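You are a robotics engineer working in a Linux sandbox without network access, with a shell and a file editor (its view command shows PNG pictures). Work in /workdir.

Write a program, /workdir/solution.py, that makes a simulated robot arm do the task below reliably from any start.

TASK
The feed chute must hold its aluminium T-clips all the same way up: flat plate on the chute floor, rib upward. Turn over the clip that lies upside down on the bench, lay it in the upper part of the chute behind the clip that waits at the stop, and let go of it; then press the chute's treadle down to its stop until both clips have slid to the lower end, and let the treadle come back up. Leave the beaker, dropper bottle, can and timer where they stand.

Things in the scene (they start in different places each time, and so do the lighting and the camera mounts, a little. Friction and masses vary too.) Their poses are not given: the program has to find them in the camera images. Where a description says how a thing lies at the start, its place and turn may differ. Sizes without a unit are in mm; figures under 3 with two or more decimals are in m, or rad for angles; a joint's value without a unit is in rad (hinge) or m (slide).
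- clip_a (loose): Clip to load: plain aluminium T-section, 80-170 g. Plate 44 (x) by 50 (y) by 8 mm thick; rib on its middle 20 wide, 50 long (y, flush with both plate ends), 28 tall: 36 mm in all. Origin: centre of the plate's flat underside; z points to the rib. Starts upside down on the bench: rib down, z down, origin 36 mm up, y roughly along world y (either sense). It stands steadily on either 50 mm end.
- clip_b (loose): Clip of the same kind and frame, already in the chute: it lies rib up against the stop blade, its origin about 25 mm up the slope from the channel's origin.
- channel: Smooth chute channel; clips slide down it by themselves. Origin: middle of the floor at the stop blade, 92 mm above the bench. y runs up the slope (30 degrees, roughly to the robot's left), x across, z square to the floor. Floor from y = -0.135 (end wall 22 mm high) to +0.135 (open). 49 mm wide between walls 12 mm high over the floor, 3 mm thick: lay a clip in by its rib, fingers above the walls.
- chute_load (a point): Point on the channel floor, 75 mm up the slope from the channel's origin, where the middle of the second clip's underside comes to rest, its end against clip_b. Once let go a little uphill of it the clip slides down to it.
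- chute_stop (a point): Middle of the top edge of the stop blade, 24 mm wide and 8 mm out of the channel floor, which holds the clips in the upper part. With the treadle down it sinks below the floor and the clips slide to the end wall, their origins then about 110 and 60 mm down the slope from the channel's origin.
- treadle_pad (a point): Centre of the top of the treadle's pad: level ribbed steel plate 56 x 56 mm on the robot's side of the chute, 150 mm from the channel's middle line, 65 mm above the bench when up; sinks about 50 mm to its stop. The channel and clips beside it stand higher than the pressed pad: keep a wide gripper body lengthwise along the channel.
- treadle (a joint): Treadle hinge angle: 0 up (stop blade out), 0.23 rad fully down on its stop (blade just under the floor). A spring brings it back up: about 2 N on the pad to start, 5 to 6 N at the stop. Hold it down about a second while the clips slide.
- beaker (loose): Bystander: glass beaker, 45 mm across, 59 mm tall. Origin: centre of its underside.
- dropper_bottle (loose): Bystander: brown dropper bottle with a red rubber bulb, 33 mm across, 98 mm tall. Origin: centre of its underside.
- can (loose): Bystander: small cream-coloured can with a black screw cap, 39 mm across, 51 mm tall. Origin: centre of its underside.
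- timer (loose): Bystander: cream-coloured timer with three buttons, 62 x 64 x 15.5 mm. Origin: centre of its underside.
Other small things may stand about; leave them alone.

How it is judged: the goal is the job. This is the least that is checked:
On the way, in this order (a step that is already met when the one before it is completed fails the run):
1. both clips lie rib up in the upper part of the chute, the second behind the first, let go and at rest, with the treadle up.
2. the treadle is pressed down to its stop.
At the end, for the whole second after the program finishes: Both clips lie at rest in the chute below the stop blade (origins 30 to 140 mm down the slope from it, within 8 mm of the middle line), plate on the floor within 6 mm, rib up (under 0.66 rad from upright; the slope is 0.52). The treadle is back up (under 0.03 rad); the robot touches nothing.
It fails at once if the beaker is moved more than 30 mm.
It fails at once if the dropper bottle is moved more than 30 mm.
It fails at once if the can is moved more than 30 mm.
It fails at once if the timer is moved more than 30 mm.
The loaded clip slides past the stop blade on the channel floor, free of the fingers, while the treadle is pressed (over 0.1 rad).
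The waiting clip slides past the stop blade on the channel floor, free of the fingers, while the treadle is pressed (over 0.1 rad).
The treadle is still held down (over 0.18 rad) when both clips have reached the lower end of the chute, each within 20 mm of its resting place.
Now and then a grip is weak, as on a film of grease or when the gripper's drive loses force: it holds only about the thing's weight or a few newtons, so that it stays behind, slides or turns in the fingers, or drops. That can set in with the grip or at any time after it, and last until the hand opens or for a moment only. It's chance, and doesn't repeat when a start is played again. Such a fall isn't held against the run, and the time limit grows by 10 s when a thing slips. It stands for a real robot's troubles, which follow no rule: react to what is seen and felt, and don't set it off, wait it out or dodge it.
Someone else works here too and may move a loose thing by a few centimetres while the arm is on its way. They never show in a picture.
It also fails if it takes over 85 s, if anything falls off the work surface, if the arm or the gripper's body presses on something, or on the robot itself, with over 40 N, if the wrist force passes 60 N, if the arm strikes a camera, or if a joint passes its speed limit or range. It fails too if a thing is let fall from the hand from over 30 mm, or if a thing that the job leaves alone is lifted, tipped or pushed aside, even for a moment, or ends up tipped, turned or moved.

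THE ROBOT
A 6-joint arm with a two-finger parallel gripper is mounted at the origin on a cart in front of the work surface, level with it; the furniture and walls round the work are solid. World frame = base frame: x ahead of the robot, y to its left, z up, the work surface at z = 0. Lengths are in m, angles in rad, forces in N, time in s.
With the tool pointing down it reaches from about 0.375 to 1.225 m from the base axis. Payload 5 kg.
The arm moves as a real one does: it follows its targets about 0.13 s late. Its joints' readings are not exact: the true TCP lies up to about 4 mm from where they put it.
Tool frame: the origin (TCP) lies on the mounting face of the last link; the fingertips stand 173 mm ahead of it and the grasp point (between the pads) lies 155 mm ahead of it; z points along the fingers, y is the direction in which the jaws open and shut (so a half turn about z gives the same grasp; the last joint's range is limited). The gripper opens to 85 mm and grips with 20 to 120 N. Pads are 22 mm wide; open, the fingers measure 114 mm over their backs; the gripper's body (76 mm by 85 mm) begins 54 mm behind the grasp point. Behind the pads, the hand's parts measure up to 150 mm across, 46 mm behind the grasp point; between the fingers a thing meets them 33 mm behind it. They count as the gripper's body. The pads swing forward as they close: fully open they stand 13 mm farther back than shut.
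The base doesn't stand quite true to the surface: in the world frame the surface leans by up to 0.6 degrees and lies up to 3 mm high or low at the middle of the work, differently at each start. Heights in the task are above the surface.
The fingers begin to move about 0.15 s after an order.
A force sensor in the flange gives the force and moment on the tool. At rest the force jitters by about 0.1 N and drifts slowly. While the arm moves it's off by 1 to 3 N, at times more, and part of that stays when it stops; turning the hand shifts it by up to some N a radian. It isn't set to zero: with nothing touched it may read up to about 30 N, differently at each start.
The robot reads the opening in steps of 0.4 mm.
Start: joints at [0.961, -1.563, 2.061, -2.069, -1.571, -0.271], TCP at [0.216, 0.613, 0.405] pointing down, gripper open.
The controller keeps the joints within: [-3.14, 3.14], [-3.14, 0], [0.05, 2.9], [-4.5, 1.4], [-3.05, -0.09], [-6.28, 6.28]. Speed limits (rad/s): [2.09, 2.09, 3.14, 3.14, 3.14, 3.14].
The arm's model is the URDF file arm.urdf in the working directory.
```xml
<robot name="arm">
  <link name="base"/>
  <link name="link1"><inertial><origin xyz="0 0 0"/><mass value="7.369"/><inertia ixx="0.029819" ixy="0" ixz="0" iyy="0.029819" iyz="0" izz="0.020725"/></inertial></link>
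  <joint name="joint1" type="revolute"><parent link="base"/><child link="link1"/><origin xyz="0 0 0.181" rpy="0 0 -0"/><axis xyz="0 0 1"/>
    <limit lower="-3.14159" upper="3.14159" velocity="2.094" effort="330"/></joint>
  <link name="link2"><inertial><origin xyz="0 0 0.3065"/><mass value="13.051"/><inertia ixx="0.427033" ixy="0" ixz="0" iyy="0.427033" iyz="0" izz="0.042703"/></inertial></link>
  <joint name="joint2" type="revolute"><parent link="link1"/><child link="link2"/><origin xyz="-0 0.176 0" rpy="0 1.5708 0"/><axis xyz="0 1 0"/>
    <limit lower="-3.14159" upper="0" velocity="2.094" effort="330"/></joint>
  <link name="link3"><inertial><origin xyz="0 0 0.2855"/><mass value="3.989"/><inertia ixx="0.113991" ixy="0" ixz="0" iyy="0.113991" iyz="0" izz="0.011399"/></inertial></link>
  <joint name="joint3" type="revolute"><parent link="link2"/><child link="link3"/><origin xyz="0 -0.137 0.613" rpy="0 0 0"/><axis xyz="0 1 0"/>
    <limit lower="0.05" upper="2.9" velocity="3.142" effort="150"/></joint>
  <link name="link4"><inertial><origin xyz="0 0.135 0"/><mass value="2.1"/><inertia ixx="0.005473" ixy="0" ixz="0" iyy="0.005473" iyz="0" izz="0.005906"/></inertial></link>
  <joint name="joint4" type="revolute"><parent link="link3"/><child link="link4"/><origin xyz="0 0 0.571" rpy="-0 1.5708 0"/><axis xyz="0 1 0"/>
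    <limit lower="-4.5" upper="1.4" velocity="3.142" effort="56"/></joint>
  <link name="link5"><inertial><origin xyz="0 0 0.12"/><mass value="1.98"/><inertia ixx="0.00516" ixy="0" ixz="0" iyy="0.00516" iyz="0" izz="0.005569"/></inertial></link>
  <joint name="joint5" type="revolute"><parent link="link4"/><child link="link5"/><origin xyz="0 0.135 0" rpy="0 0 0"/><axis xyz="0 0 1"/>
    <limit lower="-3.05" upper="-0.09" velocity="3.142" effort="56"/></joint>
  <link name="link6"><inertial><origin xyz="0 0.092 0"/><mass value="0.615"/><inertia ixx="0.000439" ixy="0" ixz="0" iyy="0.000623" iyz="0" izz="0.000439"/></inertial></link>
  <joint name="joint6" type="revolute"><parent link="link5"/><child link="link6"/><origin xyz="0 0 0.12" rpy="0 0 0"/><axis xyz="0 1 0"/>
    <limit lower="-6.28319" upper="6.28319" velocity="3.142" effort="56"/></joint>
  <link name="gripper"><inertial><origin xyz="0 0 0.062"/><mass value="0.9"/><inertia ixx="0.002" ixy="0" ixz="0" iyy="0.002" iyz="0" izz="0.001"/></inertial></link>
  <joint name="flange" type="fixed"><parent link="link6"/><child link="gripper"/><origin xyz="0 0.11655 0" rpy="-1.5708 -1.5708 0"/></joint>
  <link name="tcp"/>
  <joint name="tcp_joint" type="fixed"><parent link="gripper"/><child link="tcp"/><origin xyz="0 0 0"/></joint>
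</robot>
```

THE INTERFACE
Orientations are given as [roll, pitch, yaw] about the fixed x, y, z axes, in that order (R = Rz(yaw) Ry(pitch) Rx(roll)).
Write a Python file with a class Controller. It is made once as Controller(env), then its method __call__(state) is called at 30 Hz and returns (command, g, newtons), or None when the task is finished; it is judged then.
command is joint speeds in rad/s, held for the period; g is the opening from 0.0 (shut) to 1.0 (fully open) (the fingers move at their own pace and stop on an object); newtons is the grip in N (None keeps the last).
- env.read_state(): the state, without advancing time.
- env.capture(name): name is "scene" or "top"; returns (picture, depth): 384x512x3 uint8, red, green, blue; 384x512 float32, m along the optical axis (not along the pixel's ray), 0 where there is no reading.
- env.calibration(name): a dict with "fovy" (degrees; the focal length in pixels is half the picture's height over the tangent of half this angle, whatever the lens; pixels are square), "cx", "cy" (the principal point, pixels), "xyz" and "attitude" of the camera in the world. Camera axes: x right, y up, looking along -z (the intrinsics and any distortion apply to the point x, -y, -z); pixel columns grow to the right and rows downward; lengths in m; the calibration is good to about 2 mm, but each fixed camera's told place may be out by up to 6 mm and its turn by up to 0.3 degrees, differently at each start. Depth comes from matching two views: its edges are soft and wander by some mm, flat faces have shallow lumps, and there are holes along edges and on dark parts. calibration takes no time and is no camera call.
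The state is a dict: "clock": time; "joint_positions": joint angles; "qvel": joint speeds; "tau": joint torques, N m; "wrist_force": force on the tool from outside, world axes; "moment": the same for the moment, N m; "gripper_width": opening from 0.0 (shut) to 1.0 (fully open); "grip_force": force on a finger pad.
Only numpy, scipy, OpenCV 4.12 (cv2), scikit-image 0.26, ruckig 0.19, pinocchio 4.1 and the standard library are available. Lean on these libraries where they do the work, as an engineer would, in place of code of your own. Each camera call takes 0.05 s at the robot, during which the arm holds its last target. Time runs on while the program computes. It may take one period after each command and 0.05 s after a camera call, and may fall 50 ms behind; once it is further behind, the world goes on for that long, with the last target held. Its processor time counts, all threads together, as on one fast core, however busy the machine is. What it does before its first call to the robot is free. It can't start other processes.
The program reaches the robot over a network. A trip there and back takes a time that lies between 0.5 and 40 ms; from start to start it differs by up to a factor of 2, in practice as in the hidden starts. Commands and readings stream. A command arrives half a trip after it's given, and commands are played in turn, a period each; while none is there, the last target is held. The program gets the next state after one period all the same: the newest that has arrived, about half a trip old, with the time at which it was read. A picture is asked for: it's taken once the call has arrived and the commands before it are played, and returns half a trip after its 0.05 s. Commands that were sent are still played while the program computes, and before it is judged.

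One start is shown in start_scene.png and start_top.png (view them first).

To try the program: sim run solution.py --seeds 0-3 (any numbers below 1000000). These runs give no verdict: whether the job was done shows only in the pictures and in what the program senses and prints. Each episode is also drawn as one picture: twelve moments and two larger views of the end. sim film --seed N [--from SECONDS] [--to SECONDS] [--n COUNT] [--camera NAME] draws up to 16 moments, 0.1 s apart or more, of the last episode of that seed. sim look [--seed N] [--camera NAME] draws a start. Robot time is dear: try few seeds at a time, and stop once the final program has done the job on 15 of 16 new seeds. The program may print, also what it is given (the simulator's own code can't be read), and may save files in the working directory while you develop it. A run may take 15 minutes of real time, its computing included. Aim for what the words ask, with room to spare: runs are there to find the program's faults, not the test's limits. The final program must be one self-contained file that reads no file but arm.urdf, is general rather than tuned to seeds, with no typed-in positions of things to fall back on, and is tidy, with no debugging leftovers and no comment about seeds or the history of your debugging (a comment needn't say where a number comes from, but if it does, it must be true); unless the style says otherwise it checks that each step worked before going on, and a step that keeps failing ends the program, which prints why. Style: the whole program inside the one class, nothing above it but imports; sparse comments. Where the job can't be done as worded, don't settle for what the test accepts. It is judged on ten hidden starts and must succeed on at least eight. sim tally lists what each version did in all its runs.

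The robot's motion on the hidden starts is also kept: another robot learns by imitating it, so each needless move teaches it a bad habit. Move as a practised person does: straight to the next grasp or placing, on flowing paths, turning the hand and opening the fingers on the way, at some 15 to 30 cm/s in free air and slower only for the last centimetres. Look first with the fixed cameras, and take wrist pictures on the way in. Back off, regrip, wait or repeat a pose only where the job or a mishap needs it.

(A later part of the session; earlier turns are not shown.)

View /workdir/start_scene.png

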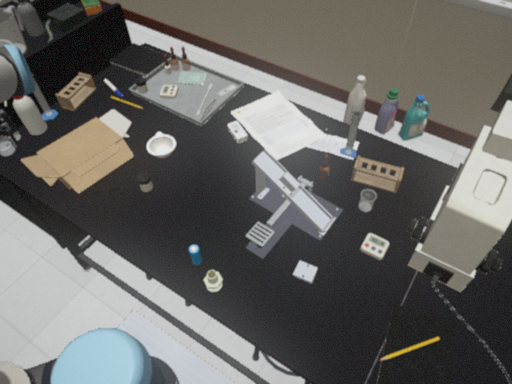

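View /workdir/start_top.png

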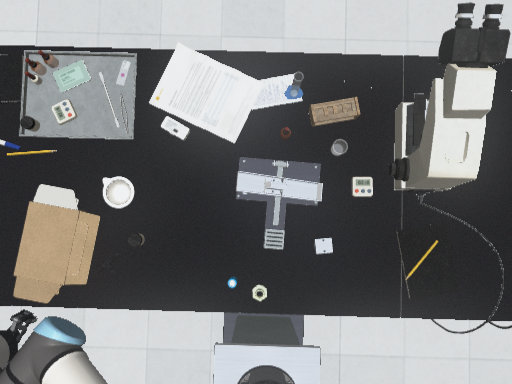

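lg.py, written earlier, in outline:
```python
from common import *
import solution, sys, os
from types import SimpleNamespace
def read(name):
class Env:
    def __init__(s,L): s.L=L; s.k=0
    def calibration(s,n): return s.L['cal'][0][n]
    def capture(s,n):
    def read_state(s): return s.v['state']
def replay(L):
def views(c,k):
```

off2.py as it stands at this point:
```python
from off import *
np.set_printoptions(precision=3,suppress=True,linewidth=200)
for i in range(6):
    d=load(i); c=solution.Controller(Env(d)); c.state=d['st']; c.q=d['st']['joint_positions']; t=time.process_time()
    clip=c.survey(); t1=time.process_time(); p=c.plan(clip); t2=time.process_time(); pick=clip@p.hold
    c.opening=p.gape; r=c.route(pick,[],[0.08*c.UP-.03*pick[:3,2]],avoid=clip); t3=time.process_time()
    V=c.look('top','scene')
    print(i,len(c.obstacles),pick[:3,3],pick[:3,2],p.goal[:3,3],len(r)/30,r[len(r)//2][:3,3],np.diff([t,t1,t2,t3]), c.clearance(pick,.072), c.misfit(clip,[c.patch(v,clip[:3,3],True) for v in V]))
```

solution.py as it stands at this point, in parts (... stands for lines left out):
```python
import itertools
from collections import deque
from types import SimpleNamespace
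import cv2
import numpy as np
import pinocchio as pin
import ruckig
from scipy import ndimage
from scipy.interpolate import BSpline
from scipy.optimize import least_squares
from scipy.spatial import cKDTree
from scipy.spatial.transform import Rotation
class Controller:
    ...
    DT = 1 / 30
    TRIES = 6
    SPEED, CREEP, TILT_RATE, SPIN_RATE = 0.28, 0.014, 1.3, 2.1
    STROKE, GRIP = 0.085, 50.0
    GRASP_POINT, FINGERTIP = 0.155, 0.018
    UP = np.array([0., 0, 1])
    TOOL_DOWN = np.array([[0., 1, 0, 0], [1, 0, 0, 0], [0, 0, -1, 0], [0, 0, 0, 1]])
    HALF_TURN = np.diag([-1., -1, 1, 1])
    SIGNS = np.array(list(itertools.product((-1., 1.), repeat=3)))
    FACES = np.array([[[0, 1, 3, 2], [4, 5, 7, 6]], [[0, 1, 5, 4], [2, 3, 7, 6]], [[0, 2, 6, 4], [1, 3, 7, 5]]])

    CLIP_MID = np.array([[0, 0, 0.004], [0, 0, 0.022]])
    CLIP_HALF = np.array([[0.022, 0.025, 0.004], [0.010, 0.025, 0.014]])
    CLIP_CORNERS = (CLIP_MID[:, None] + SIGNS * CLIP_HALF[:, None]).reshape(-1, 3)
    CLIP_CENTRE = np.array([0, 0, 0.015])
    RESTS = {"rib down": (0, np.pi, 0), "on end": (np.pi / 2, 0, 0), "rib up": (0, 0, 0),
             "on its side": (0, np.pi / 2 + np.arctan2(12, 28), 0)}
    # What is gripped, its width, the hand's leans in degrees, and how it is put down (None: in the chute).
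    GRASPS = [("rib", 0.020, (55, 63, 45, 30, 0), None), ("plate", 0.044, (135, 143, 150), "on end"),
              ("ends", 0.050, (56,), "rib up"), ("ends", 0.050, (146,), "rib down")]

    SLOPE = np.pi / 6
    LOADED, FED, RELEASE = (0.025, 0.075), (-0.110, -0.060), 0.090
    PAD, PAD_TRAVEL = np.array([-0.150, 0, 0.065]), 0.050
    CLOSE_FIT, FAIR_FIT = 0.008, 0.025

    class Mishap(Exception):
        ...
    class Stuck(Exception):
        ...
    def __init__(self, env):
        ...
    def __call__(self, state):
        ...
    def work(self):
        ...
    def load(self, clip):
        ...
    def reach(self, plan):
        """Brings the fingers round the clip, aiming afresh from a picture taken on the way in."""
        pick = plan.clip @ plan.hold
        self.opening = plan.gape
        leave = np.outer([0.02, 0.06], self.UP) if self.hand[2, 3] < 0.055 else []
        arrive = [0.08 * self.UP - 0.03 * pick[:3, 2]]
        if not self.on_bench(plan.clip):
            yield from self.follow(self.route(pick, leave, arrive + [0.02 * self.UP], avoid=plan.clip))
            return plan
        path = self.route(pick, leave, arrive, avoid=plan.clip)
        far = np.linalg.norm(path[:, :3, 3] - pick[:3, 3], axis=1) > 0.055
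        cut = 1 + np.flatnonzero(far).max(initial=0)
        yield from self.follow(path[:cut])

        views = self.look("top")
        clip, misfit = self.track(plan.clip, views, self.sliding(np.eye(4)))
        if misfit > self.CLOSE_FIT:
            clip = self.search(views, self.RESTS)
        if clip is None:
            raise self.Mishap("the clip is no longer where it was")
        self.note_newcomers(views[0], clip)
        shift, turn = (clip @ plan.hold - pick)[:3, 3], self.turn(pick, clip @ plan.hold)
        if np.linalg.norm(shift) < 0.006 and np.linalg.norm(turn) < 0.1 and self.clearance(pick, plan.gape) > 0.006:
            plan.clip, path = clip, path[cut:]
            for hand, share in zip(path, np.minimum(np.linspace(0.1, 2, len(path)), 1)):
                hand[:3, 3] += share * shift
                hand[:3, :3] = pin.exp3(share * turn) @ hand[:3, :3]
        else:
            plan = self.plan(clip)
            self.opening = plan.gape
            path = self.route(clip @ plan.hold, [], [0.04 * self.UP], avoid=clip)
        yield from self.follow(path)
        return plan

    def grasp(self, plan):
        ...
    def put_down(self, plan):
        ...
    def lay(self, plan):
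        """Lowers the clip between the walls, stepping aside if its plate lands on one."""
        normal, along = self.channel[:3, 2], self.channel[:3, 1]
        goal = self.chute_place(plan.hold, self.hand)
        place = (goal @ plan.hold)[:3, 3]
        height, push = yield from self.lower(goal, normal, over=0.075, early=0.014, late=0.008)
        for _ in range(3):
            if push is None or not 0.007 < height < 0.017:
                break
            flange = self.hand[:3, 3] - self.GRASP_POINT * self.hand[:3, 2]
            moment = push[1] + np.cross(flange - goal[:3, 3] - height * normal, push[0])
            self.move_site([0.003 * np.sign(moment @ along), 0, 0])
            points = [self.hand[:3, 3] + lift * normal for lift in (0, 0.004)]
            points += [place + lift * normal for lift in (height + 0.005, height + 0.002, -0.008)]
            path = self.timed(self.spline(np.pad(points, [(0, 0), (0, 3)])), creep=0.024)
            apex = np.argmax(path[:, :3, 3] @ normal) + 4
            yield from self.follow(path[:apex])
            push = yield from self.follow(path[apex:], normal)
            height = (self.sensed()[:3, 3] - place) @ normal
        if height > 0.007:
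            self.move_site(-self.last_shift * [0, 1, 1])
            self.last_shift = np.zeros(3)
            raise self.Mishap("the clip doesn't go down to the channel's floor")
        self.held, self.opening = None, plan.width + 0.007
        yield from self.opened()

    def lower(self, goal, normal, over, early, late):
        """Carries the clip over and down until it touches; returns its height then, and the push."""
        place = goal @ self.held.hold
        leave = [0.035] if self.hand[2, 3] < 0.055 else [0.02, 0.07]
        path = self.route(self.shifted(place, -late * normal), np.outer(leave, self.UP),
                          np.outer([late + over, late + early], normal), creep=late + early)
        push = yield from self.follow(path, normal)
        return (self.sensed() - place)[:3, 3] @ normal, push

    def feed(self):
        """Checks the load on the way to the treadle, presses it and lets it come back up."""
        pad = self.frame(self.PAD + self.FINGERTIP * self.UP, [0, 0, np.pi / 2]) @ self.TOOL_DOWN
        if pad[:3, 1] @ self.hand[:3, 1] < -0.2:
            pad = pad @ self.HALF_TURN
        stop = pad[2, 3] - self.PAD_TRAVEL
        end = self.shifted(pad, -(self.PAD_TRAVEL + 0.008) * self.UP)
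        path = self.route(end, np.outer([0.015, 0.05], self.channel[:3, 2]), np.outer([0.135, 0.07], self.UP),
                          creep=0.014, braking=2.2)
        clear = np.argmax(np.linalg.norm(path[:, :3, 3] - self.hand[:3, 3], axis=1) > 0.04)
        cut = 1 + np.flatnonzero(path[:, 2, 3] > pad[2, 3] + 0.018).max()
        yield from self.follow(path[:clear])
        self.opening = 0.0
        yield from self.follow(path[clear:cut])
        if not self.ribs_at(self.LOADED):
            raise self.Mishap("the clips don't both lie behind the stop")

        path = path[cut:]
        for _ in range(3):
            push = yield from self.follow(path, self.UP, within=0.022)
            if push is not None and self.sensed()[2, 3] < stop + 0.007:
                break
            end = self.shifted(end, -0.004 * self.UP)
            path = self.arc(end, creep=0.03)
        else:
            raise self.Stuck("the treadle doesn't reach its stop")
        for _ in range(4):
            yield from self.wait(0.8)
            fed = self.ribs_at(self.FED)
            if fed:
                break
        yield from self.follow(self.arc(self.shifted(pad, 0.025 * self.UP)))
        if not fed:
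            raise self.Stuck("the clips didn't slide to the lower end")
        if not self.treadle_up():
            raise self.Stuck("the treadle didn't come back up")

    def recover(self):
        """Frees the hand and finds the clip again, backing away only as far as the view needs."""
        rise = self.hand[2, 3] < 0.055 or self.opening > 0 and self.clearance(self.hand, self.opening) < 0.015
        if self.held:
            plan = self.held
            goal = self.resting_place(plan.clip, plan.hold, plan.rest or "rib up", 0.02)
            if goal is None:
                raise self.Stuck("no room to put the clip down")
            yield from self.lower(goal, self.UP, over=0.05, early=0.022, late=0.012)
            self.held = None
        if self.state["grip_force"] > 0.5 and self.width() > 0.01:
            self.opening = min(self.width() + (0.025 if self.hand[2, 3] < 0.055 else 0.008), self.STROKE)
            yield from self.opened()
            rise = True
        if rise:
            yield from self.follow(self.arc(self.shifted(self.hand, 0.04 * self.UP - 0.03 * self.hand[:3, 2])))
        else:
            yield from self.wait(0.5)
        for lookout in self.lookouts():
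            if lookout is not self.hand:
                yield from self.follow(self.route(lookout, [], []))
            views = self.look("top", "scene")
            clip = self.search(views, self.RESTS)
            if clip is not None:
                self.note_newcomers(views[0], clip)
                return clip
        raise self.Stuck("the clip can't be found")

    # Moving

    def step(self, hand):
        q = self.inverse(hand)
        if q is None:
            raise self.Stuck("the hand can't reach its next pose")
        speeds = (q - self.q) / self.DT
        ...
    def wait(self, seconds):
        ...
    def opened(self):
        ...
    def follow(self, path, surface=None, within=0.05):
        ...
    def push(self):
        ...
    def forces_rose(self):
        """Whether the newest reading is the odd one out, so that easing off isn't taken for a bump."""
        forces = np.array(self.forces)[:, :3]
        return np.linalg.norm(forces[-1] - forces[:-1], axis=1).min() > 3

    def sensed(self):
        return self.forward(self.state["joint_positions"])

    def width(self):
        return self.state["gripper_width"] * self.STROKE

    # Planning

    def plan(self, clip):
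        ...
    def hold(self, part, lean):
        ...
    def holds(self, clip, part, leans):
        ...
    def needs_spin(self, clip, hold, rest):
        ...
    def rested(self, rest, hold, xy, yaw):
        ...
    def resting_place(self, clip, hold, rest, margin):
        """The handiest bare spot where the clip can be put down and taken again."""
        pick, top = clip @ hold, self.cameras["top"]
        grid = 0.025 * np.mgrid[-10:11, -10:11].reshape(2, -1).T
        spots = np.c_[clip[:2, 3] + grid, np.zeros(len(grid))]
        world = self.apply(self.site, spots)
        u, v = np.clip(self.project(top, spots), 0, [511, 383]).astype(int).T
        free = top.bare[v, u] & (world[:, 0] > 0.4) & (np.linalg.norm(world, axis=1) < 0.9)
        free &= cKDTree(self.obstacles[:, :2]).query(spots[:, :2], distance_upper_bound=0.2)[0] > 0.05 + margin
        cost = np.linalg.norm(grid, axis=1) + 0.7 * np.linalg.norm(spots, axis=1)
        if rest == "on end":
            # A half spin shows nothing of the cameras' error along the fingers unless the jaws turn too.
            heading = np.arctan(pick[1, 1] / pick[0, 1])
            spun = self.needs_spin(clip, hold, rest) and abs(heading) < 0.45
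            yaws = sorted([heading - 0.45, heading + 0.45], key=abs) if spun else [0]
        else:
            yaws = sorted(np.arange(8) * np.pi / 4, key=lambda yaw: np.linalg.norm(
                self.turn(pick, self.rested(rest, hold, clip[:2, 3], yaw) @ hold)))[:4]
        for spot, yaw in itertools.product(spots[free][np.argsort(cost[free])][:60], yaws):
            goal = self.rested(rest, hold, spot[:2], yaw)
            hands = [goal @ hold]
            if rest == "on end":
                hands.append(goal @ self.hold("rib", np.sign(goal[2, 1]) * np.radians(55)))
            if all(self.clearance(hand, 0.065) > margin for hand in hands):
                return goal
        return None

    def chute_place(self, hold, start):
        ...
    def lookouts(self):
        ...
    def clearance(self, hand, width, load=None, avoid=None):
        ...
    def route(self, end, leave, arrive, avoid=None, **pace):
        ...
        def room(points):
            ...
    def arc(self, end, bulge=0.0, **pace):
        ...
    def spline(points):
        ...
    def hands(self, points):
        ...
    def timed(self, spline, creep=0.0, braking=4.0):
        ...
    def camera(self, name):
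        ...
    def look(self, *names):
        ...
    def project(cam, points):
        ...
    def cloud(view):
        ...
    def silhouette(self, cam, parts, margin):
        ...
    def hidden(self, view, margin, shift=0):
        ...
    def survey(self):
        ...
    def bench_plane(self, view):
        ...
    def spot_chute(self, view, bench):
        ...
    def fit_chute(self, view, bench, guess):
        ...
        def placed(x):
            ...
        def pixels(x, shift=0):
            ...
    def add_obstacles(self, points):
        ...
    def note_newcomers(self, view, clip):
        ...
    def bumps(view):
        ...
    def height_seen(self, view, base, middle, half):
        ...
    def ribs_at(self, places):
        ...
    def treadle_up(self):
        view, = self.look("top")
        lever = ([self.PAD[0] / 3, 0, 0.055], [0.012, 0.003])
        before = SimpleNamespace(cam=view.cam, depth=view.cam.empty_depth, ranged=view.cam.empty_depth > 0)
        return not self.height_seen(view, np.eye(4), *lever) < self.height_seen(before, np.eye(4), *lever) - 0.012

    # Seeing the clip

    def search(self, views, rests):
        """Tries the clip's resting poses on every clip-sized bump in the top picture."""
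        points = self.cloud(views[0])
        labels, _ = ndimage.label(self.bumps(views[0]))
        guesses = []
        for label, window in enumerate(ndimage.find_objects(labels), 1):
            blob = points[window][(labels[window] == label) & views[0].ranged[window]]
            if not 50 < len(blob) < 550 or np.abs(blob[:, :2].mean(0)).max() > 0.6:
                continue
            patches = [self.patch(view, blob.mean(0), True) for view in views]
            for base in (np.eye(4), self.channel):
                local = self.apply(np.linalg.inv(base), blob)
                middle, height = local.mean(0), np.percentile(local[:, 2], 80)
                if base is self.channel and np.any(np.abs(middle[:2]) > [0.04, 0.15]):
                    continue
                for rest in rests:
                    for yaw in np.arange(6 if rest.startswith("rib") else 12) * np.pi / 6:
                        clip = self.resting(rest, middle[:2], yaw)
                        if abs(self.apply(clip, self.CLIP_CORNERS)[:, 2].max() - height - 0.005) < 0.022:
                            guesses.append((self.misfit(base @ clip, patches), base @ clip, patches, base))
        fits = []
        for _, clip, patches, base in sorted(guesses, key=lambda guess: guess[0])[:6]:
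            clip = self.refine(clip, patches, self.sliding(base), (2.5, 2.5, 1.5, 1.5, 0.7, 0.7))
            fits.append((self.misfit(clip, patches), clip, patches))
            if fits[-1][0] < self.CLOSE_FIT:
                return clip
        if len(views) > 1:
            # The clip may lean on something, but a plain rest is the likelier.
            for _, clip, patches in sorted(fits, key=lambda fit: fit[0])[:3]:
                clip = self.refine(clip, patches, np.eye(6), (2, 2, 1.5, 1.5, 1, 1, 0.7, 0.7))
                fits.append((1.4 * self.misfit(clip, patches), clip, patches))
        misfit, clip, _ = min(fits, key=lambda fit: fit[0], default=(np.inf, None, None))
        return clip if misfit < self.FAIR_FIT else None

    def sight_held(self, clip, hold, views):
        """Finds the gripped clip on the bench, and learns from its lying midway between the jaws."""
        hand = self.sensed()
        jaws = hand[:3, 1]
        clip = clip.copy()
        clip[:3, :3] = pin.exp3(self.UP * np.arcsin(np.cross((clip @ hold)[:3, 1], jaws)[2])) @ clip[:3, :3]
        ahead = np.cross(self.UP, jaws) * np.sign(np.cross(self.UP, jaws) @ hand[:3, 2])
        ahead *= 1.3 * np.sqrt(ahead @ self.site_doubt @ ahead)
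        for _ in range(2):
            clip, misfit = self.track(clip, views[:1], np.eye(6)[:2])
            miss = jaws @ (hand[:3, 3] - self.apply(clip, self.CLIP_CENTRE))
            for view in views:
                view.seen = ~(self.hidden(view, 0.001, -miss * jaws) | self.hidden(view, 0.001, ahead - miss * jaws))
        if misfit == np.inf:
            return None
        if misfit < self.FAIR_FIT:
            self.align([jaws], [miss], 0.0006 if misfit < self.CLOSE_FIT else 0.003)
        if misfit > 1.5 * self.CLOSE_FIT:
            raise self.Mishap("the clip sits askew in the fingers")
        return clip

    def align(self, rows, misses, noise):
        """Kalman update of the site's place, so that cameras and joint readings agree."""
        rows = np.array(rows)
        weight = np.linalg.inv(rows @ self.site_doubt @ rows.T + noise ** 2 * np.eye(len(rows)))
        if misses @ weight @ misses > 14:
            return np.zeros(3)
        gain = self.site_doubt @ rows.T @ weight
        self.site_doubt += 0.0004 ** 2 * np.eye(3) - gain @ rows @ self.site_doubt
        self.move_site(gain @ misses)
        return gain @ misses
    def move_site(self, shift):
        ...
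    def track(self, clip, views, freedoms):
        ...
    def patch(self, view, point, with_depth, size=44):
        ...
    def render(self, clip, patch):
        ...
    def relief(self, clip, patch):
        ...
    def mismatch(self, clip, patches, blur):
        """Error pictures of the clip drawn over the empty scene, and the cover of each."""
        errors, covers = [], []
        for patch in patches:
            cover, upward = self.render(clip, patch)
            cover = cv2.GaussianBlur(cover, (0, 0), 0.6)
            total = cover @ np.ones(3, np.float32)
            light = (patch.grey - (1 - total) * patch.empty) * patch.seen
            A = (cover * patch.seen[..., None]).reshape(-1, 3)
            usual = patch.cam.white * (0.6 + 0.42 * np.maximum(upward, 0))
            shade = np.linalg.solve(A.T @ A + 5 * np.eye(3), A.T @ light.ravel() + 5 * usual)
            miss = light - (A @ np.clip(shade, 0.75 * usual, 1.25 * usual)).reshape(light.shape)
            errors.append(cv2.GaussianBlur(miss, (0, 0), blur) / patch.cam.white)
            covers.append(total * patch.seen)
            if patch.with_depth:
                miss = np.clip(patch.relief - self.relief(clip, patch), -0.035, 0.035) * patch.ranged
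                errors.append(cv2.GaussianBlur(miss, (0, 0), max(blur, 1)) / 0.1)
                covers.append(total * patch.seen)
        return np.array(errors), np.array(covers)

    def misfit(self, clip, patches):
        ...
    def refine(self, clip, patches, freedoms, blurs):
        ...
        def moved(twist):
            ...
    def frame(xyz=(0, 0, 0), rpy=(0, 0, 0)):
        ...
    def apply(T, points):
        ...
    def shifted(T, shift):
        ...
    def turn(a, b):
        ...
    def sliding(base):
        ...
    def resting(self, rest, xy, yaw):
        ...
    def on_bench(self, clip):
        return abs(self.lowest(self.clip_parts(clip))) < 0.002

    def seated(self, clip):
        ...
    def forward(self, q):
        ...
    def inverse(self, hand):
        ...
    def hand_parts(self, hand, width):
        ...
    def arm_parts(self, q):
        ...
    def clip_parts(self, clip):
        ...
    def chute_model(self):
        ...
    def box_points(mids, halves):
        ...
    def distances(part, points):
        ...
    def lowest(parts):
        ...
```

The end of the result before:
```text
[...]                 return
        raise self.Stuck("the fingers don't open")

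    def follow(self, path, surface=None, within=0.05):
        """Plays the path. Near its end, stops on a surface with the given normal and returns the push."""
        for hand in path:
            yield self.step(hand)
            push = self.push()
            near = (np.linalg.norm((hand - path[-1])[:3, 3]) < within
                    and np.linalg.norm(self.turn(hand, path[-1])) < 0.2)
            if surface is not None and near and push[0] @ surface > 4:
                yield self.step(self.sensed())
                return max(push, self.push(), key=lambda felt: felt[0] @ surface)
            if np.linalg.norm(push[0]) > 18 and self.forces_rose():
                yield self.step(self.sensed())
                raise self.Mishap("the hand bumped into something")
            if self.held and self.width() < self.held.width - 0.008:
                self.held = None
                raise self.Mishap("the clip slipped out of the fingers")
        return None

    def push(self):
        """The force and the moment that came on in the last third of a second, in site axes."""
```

```bash
cd /workdir; export OMP_NUM_THREADS=1; cat > t6.py <<'E'
from lg import *
np.set_printoptions(precision=2)
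cases=[('r_1799220104371048383',[(0,'rib down'),(5,'on end'),(9,'rib up'),(12,'rib up'),(16,'on its side'),(22,'rib up')]),
       ('r_1799220378936460685',[(0,'rib down'),(1,'rib down')]),('r_1799219316346637547',[(0,'rib down'),(4,'on end')]),('r_1799219954038566860',[(0,'rib down'),(5,'on end')]),('r_1799219704424455701',[(0,'rib down'),(4,'rib down'),(9,'rib up')])]
for name,ks in cases:
    L=read('data/'+name+'.pkl'); c,clip=replay(L)
    for k,rest in ks:
        V=views(c,k); c.FAIR_FIT=1; c.CLOSE_FIT=0; out={}
        ref=c.refine
        c.refine=lambda T,p,f,b: T if len(f)==6 else ref(T,p,f,b)
        for r in c.RESTS:
            T=c.search(V,[r]); out[r]=T,(np.inf if T is None else c.misfit(T,[c.patch(v,c.apply(T,c.CLIP_CENTRE),True) for v in V]))
        del c.refine
        T=out[rest][0]; print(name[-6:],k,rest,{r:round(float(m),4) for r,(t,m) in out.items()})
        if T is None: continue
        for v in V:
            p=c.patch(v,c.apply(T,c.CLIP_CENTRE),False); cov,up=c.render(T,p); cov=cv2.GaussianBlur(cov,(0,0),.6); A=(cov*p.seen[...,None]).reshape(-1,3); l=((p.grey-(1-cov.sum(2))*p.empty)*p.seen).ravel()
            sh=np.linalg.solve(A.T@A+1e-3*np.eye(3),A.T@l)/v.cam.white
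            print('      ',v.cam.name,'vis %.2f'%(A.sum()/cov.sum()),[(round(float(u),2),round(float(s),2)) for u,s,a in zip(up,sh,A.sum(0)) if a>25])
L=read('data/r_1799220378936460685.pkl'); c,clip=replay(L); n=len(c.obstacles); V=views(c,1); T=c.search(V,c.RESTS); c.q=c.state['joint_positions']; c.hand=c.sensed(); c.note_newcomers(V[0],T); print('new',c.obstacles[n:],T)
for part,w,leans,rest in c.GRASPS[2:]:
    for h in c.holds(T,part,leans): print(rest,(T@h)[:3,2],c.clearance(T@h,.085),c.inverse(T@h),c.resting_place(T,h,rest,.02) is not None)
E
python3 t6.py
```

```text
048383 0 rib down {'rib down': 0.0032, 'on end': 0.0915, 'rib up': 0.0533, 'on its side': 0.0336}
       top vis 1.00 [(0.0, 0.27), (1.0, 1.02)]
       scene vis 1.00 [(-0.0, 0.66), (-0.0, 0.51), (1.0, 1.0)]
048383 5 on end {'rib down': 0.0495, 'on end': 0.004, 'rib up': 0.0599, 'on its side': 0.0495}
       top vis 1.00 [(1.0, 1.05), (-0.0, 0.39)]
       scene vis 1.00 [(-0.0, 0.53), (1.0, 1.04)]
048383 9 rib up {'rib down': 0.0571, 'on end': 0.0984, 'rib up': 0.0037, 'on its side': 0.0121}
       top vis 1.00 [(1.0, 1.02)]
       scene vis 1.00 [(-0.0, 0.57), (1.0, 1.02)]
048383 12 rib up {'rib down': 0.0435, 'on end': 0.0693, 'rib up': 0.003, 'on its side': 0.0118}
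       top vis 0.66 [(1.0, 1.03)]
       scene vis 0.91 [(0.0, 0.58), (1.0, 1.01)]
048383 16 on its side {'rib down': 0.0357, 'on end': 0.0754, 'rib up': 0.019, 'on its side': 0.0027}
       top vis 1.00 [(0.92, 1.04), (0.39, 0.67)]
       scene vis 0.91 [(0.92, 1.0)]
048383 22 rib up {'rib down': 0.0179, 'on end': 0.1069, 'rib up': 0.0019, 'on its side': 0.0094}
       top vis 1.00 [(0.0, 0.39), (1.0, 1.02)]
       scene vis 0.00 []
460685 0 rib down {'rib down': 0.0038, 'on end': 0.0763, 'rib up': 0.0478, 'on its side': 0.0288}
       top vis 1.00 [(1.0, 0.95)]
       scene vis 1.00 [(0.0, 0.44), (0.0, 0.6), (1.0, 0.98)]
460685 1 rib down {'rib down': 0.0016, 'on end': 0.041, 'rib up': 0.0075, 'on its side': 0.0044}
       top vis 0.65 [(1.0, 0.98)]
637547 0 rib down {'rib down': 0.0041, 'on end': 0.0881, 'rib up': 0.0536, 'on its side': 0.0321}
       top vis 1.00 [(1.0, 1.0)]
       scene vis 1.00 [(-0.0, 0.56), (1.0, 1.0)]
637547 4 on end {'rib down': 0.0453, 'on end': 0.0033, 'rib up': 0.0517, 'on its side': 0.0427}
       top vis 0.96 [(1.0, 1.03), (-0.0, 0.34)]
       scene vis 1.00 [(-0.0, 0.57), (1.0, 1.08), (0.0, 0.56)]
566860 0 rib down {'rib down': 0.0049, 'on end': 0.0714, 'rib up': 0.057, 'on its side': 0.0354}
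       top vis 1.00 [(1.0, 0.98)]
       scene vis 1.00 [(0.0, 0.47), (0.0, 0.68), (1.0, 1.0)]
566860 5 on end {'rib down': 0.0435, 'on end': 0.0049, 'rib up': 0.0444, 'on its side': 0.0386}
       top vis 1.00 [(1.0, 1.01), (-0.0, 0.4)]
       scene vis 1.00 [(-0.0, 0.46), (1.0, 1.03), (0.0, 0.6)]
455701 0 rib down {'rib down': 0.0052, 'on end': 0.0853, 'rib up': 0.0609, 'on its side': 0.0361}
       top vis 1.00 [(1.0, 0.95)]
       scene vis 1.00 [(-0.0, 0.63), (1.0, 0.97)]
455701 4 rib down {'rib down': 0.0042, 'on end': 0.085, 'rib up': 0.0624, 'on its side': 0.0361}
       top vis 1.00 [(1.0, 0.95)]
       scene vis 1.00 [(-0.0, 0.67), (1.0, 0.96)]
455701 9 rib up {'rib down': 0.0462, 'on end': 0.0945, 'rib up': 0.0029, 'on its side': 0.0113}
       top vis 0.97 [(1.0, 0.95)]
       scene vis 1.00 [(0.0, 0.58), (1.0, 0.99)]
new [] [[ 0.27 -0.74 -0.62 -0.12]
 [-0.29 -0.68  0.68 -0.48]
 [-0.92  0.   -0.39  0.02]
 [ 0.    0.    0.    1.  ]]
rib up [ 0.57 -0.62 -0.54] -inf None True
rib down [-0.37  0.4  -0.84] -0.017065154022448445 [-0.8  -1.21  2.07 -1.86 -1.62 -3.21] True
```

```bash
cd /workdir; export OMP_NUM_THREADS=1; python3 - <<'E'
s=open('solution.py').read()
def rep(a,b):
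    global s
    assert s.count(a)==1,(s.count(a),a)
    s=s.replace(a,b)
def between(a,b,new):
    global s
    i=s.index(a); j=s.index(b,i); s=s[:i]+new+s[j:]

between("    def search(","    def sight_held(",'''    def search(self, views, rests):
        """Tries the clip's resting poses on every clip-sized bump in the top picture."""
        points = self.cloud(views[0])
        labels, _ = ndimage.label(self.bumps(views[0]))
        guesses = {rest: [] for rest in rests}
        for label, window in enumerate(ndimage.find_objects(labels), 1):
            blob = points[window][(labels[window] == label) & views[0].ranged[window]]
            if not 50 < len(blob) < 550 or np.abs(blob[:, :2].mean(0)).max() > 0.75:
                continue
            patches = [self.patch(view, blob.mean(0), True) for view in views]
            for base, rest in itertools.product((np.eye(4), self.channel), rests):
                local = self.apply(np.linalg.inv(base), blob)
                middle, height = local.mean(0), np.percentile(local[:, 2], 80)
                if base is self.channel and np.any(np.abs(middle[:2]) > [0.04, 0.15]):
                    continue
                for yaw in np.arange(6 if rest.startswith("rib") else 12) * np.pi / 6:
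                    clip = self.resting(rest, middle[:2], yaw)
                    if abs(self.apply(clip, self.CLIP_CORNERS)[:, 2].max() - height - 0.005) < 0.022:
                        guesses[rest].append((self.misfit(base @ clip, patches), base @ clip, patches, base))

        def fitted(clip, patches, freedoms, blurs):
            clip = self.refine(clip, patches, freedoms, blurs)
            return SimpleNamespace(misfit=self.misfit(clip, patches), clip=clip, patches=patches)

        fits = []
        for tried in filter(None, guesses.values()):
            best = None
            for _, clip, patches, base in sorted(tried, key=lambda guess: guess[0])[:3]:
                fit = fitted(clip, patches, self.sliding(base), (2.5, 2.5, 1.5, 1.5, 0.7, 0.7))
                best = fit if best is None or fit.misfit < best.misfit else best
                if best.misfit < self.CLOSE_FIT:
                    break
            fits.append(best)
        fits.sort(key=lambda fit: fit.misfit)
        if not fits:
            return None
        best = fits[0]
        if best.misfit < self.CLOSE_FIT and all(fit.misfit > 1.6 * best.misfit for fit in fits[1:]):
            return best.clip
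        if len(rests) > 1:
            # The clip may lean on something, but a plain rest is the likelier.
            leaning = [fitted(fit.clip, fit.patches, np.eye(6), (2, 2, 1.5, 1.5, 1, 1, 0.7, 0.7)) for fit in fits[:3]]
            best = min(leaning + [best], key=lambda fit: fit.misfit * (1 if fit is fits[0] else 1.4))
        return best.clip if best.misfit < self.FAIR_FIT and self.in_sight(best.clip, views[0]) > 0.8 else None

    def in_sight(self, clip, view):
        return view.seen[self.silhouette(view.cam, self.clip_parts(clip), 0)].mean()

''')
rep('''            usual = patch.cam.white * (0.6 + 0.42 * np.maximum(upward, 0))
''','''            usual = patch.cam.white * (0.52 + 0.49 * np.clip(upward / 0.87, 0, 1) ** 1.5)
''')
rep('''            miss = light - (A @ np.clip(shade, 0.75 * usual, 1.25 * usual)).reshape(light.shape)
''','''            shade = usual + np.clip(shade - usual, -0.17 * patch.cam.white, 0.17 * patch.cam.white)
            miss = light - (A @ shade).reshape(light.shape)
''')
rep('''        clip, misfit = self.track(plan.clip, views, self.sliding(np.eye(4)))
        if misfit > self.CLOSE_FIT:
            clip = self.search(views, self.RESTS)
        if clip is None:
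            raise self.Mishap("the clip is no longer where it was")
''','''        clip = plan.clip
        if self.in_sight(clip, views[0]) > 0.4:
            clip, misfit = self.track(clip, views, self.sliding(np.eye(4)))
            if misfit > self.CLOSE_FIT:
                rest = min(self.RESTS, key=lambda name: abs(self.frame(rpy=self.RESTS[name])[2, 2] - clip[2, 2]))
                clip = self.search(views, [rest])
        if clip is None:
            raise self.Mishap("the clip is no longer where it was")
''')
between("        for _ in range(3):\n            if push is None or not 0.007","        self.held, self.opening = None, plan.width + 0.007",'''        aside = 0
        for _ in range(2):
            if push is None or not 0.007 < height < 0.017:
                break
            flange = self.hand[:3, 3] - self.GRASP_POINT * self.hand[:3, 2]
            moment = push[1] + np.cross(flange - goal[:3, 3] - height * normal, push[0])
            sidestep = 0.0035 * np.sign(moment @ along)
            self.move_site([sidestep, 0, 0])
            aside += sidestep
            points = [self.hand[:3, 3] + lift * normal for lift in (0, 0.006, 0.015)]
            points += [place + lift * normal for lift in (height + 0.015, height + 0.006, -0.008)]
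            path = self.timed(self.spline(np.pad(points, [(0, 0), (0, 3)])), creep=0.022)
            apex = np.argmax(path[:, :3, 3] @ normal)
            yield from self.follow(path[:apex])
            push = yield from self.follow(path[apex:], normal)
            height = (self.sensed()[:3, 3] - place) @ normal
        if height > 0.007:
            # The clip has moved in the fingers, so what was learnt from its place there is void.
            self.move_site(-self.last_shift - [aside, 0, 0])
            self.last_shift = np.zeros(3)
            self.site_doubt += 0.003 ** 2 * np.eye(3)
            raise self.Mishap("the clip doesn't go down to the channel's floor")
''')
between("        rise = self.hand[2, 3] < 0.055 or","    # Moving",'''        if self.held:
            plan = self.held
            goal = self.resting_place(plan.clip, plan.hold, plan.rest or "rib up", 0.02)
            if goal is None:
                raise self.Stuck("no room to put the clip down")
            yield from self.lower(goal, self.UP, over=0.05, early=0.022, late=0.012)
            self.held = None
        gripping = self.state["grip_force"] > 0.5 and self.width() > 0.01
        if gripping:
            self.opening = min(self.width() + (0.025 if self.low() else 0.008), self.STROKE)
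        if self.opening:
            yield from self.opened()
        if gripping or self.low() or self.clearance(self.hand, self.opening) < 0.015:
            yield from self.follow(self.arc(self.shifted(self.hand, 0.04 * self.UP - 0.03 * self.hand[:3, 2])))
        else:
            yield from self.wait(0.5)
        for lookout in self.lookouts():
            if lookout is not self.hand:
                yield from self.follow(self.route(lookout, [], []))
            views = self.look("top", "scene")
            clip = self.search(views, self.RESTS)
            if clip is not None and not self.on_bench(clip):
                # It may still be rocking or sliding.
                yield from self.wait(0.5)
                views = self.look("top", "scene")
                clip = self.search(views, self.RESTS)
            if clip is not None:
                self.note_newcomers(views[0], clip)
                return clip
        raise self.Stuck("the clip can't be found")

''')
rep("if self.hand[2, 3] < 0.055 else []","if self.low() else []")
rep("[0.035] if self.hand[2, 3] < 0.055 else","[0.035] if self.low() else")
rep('''    def width(self):''','''    def low(self):
        return self.hand[2, 3] < 0.055

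    def width(self):''')
rep("abs(self.lowest(self.clip_parts(clip))) < 0.002","abs(self.lowest(self.clip_parts(clip))) < 1e-5")
rep('("ends", 0.050, (146,), "rib down")','("ends", 0.050, (146, 128), "rib down")')
rep("cost = np.linalg.norm(grid, axis=1) + 0.7 * np.linalg.norm(spots, axis=1)",
    "cost = 0.5 * np.linalg.norm(grid, axis=1) + np.abs(np.linalg.norm(spots, axis=1) - 0.26)")
open('solution.py','w').write(s)
E
cat > t7.py <<'E'
from lg import *
import time
np.set_printoptions(precision=2)
for name in sorted(glob.glob('data/r_*'))[2:]:
    L=read(name); c,clip=replay(L); p=c.plan(clip); print(name[-10:],clip[:2,3],'->',p.goal[:2,3],(clip@p.hold)[:3,2],'%.4f'%c.misfit(clip,[c.patch(v,clip[:3,3],True) for v in views(c,0)]))
    for k in range(1,len(L['views'])):
        if len(L['views'][k])<2: continue
        V=views(c,k)
        if c.state['grip_force']>1: continue
        t=time.process_time(); T=c.search(V,c.RESTS); t=time.process_time()-t
        print('   ',k,'%.1fs'%t,None if T is None else (T[:3,3],T[:3,2],round(float(c.misfit(T,[c.patch(v,T[:3,3],True) for v in V])),4),bool(c.on_bench(T))))
E
python3 t7.py; python3 off2.py
```

```text
929005.pkl [-0.04 -0.25] -> [-0.04 -0.23] [ 0.18  0.68 -0.71] 0.0038
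    6 2.2s (array([0.  , 0.07, 0.13]), array([ 0.  , -0.5 ,  0.87]), 0.0028, False)
    8 3.7s (array([ 0.  , -0.07,  0.05]), array([-0.  , -0.5 ,  0.87]), 0.018, False)
208327.pkl [-0.18 -0.27] -> [-0.15 -0.2 ] [ 0.13  0.7  -0.71] 0.0033
789095.pkl [-0.05 -0.26] -> [-0.05 -0.24] [ 0.03  0.71 -0.71] 0.0037
505238.pkl [-0.14 -0.31] -> [-0.11 -0.22] [ 0.27  0.65 -0.71] 0.0032
637547.pkl [-0.02 -0.23] -> [-0.04 -0.24] [ 0.24 -0.67 -0.71] 0.0041
    4 1.9s (array([-0.05, -0.22,  0.03]), array([-0.12, -0.99,  0.  ]), 0.0031, True)
805929.pkl [-0.02 -0.23] -> [-0.04 -0.24] [ 0.24 -0.67 -0.71] 0.0041
455701.pkl [-0.09 -0.41] -> [-0.12 -0.22] [-0.32  0.39 -0.87] 0.0053
    3 0.0s None
    4 2.1s (array([-0.09, -0.41,  0.04]), array([ 0.,  0., -1.]), 0.0042, True)
    9 1.9s (array([-0.07, -0.37,  0.  ]), array([0., 0., 1.]), 0.003, True)
566860.pkl [ 0.01 -0.5 ] -> [ 0.06 -0.24] [ 0.17  0.69 -0.71] 0.0050
    3 2.0s (array([ 0.  , -0.53,  0.04]), array([ 0., -0., -1.]), 0.0042, True)
    5 2.3s (array([ 0.  , -0.47,  0.02]), array([-0.41, -0.91,  0.  ]), 0.0049, True)
048383.pkl [-0.27 -0.47] -> [-0.14 -0.2 ] [ 0.41  0.58 -0.71] 0.0031
    4 0.0s None
    5 2.4s (array([-0.26, -0.43,  0.03]), array([ 0., -1.,  0.]), 0.0038, True)
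    8 0.0s None
    9 2.2s (array([-0.25, -0.41,  0.  ]), array([0., 0., 1.]), 0.0036, True)
    12 2.2s (array([-0.24, -0.41,  0.  ]), array([0., 0., 1.]), 0.003, True)
    16 2.0s (array([-0.24, -0.4 ,  0.02]), array([-0.65, -0.65, -0.39]), 0.0029, True)
    21 0.0s None
    22 2.1s (array([-0.24, -0.4 ,  0.  ]), array([0., 0., 1.]), 0.0019, True)
460685.pkl [-0.11 -0.46] -> [-0.06 -0.24] [ 0.52  0.48 -0.71] 0.0037
0 4734 [-0.038 -0.253  0.032] [ 0.184  0.683 -0.707] [-0.036 -0.232  0.025] 4.133333333333334 [-0.207 -0.012  0.174] [1.023 0.025 0.12 ] 0.04 0.0031776065104192567
1 4800 [-0.045 -0.263  0.032] [ 0.03   0.706 -0.707] [-0.045 -0.241  0.025] 4.166666666666667 [-0.212 -0.014  0.178] [1.167 0.024 0.127] 0.04 0.002806609269380426
2 4780 [-0.177 -0.275  0.032] [ 0.13   0.695 -0.707] [-0.151 -0.203  0.025] 4.233333333333333 [-0.245  0.033  0.179] [1.24  0.021 0.119] 0.04 0.003570375856684218
3 4768 [-0.087 -0.229  0.032] [ 0.201 -0.678 -0.707] [-0.082 -0.221  0.025] 4.266666666666667 [-0.154  0.107  0.177] [1.127 0.049 0.132] 0.03807088463706259 0.00378973299927643
4 4811 [-0.02  -0.224  0.032] [ 0.239 -0.665 -0.707] [-0.042 -0.241  0.025] 4.233333333333333 [-0.216  0.06   0.175] [1.38  0.064 0.121] 0.026492092636512164 0.003035777362827399
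5 4623 [-0.142 -0.318  0.032] [ 0.275  0.651 -0.707] [-0.115 -0.222  0.025] 4.266666666666667 [-0.25  -0.026  0.176] [1.345 0.024 0.118] 0.04 0.003553188447380628
```

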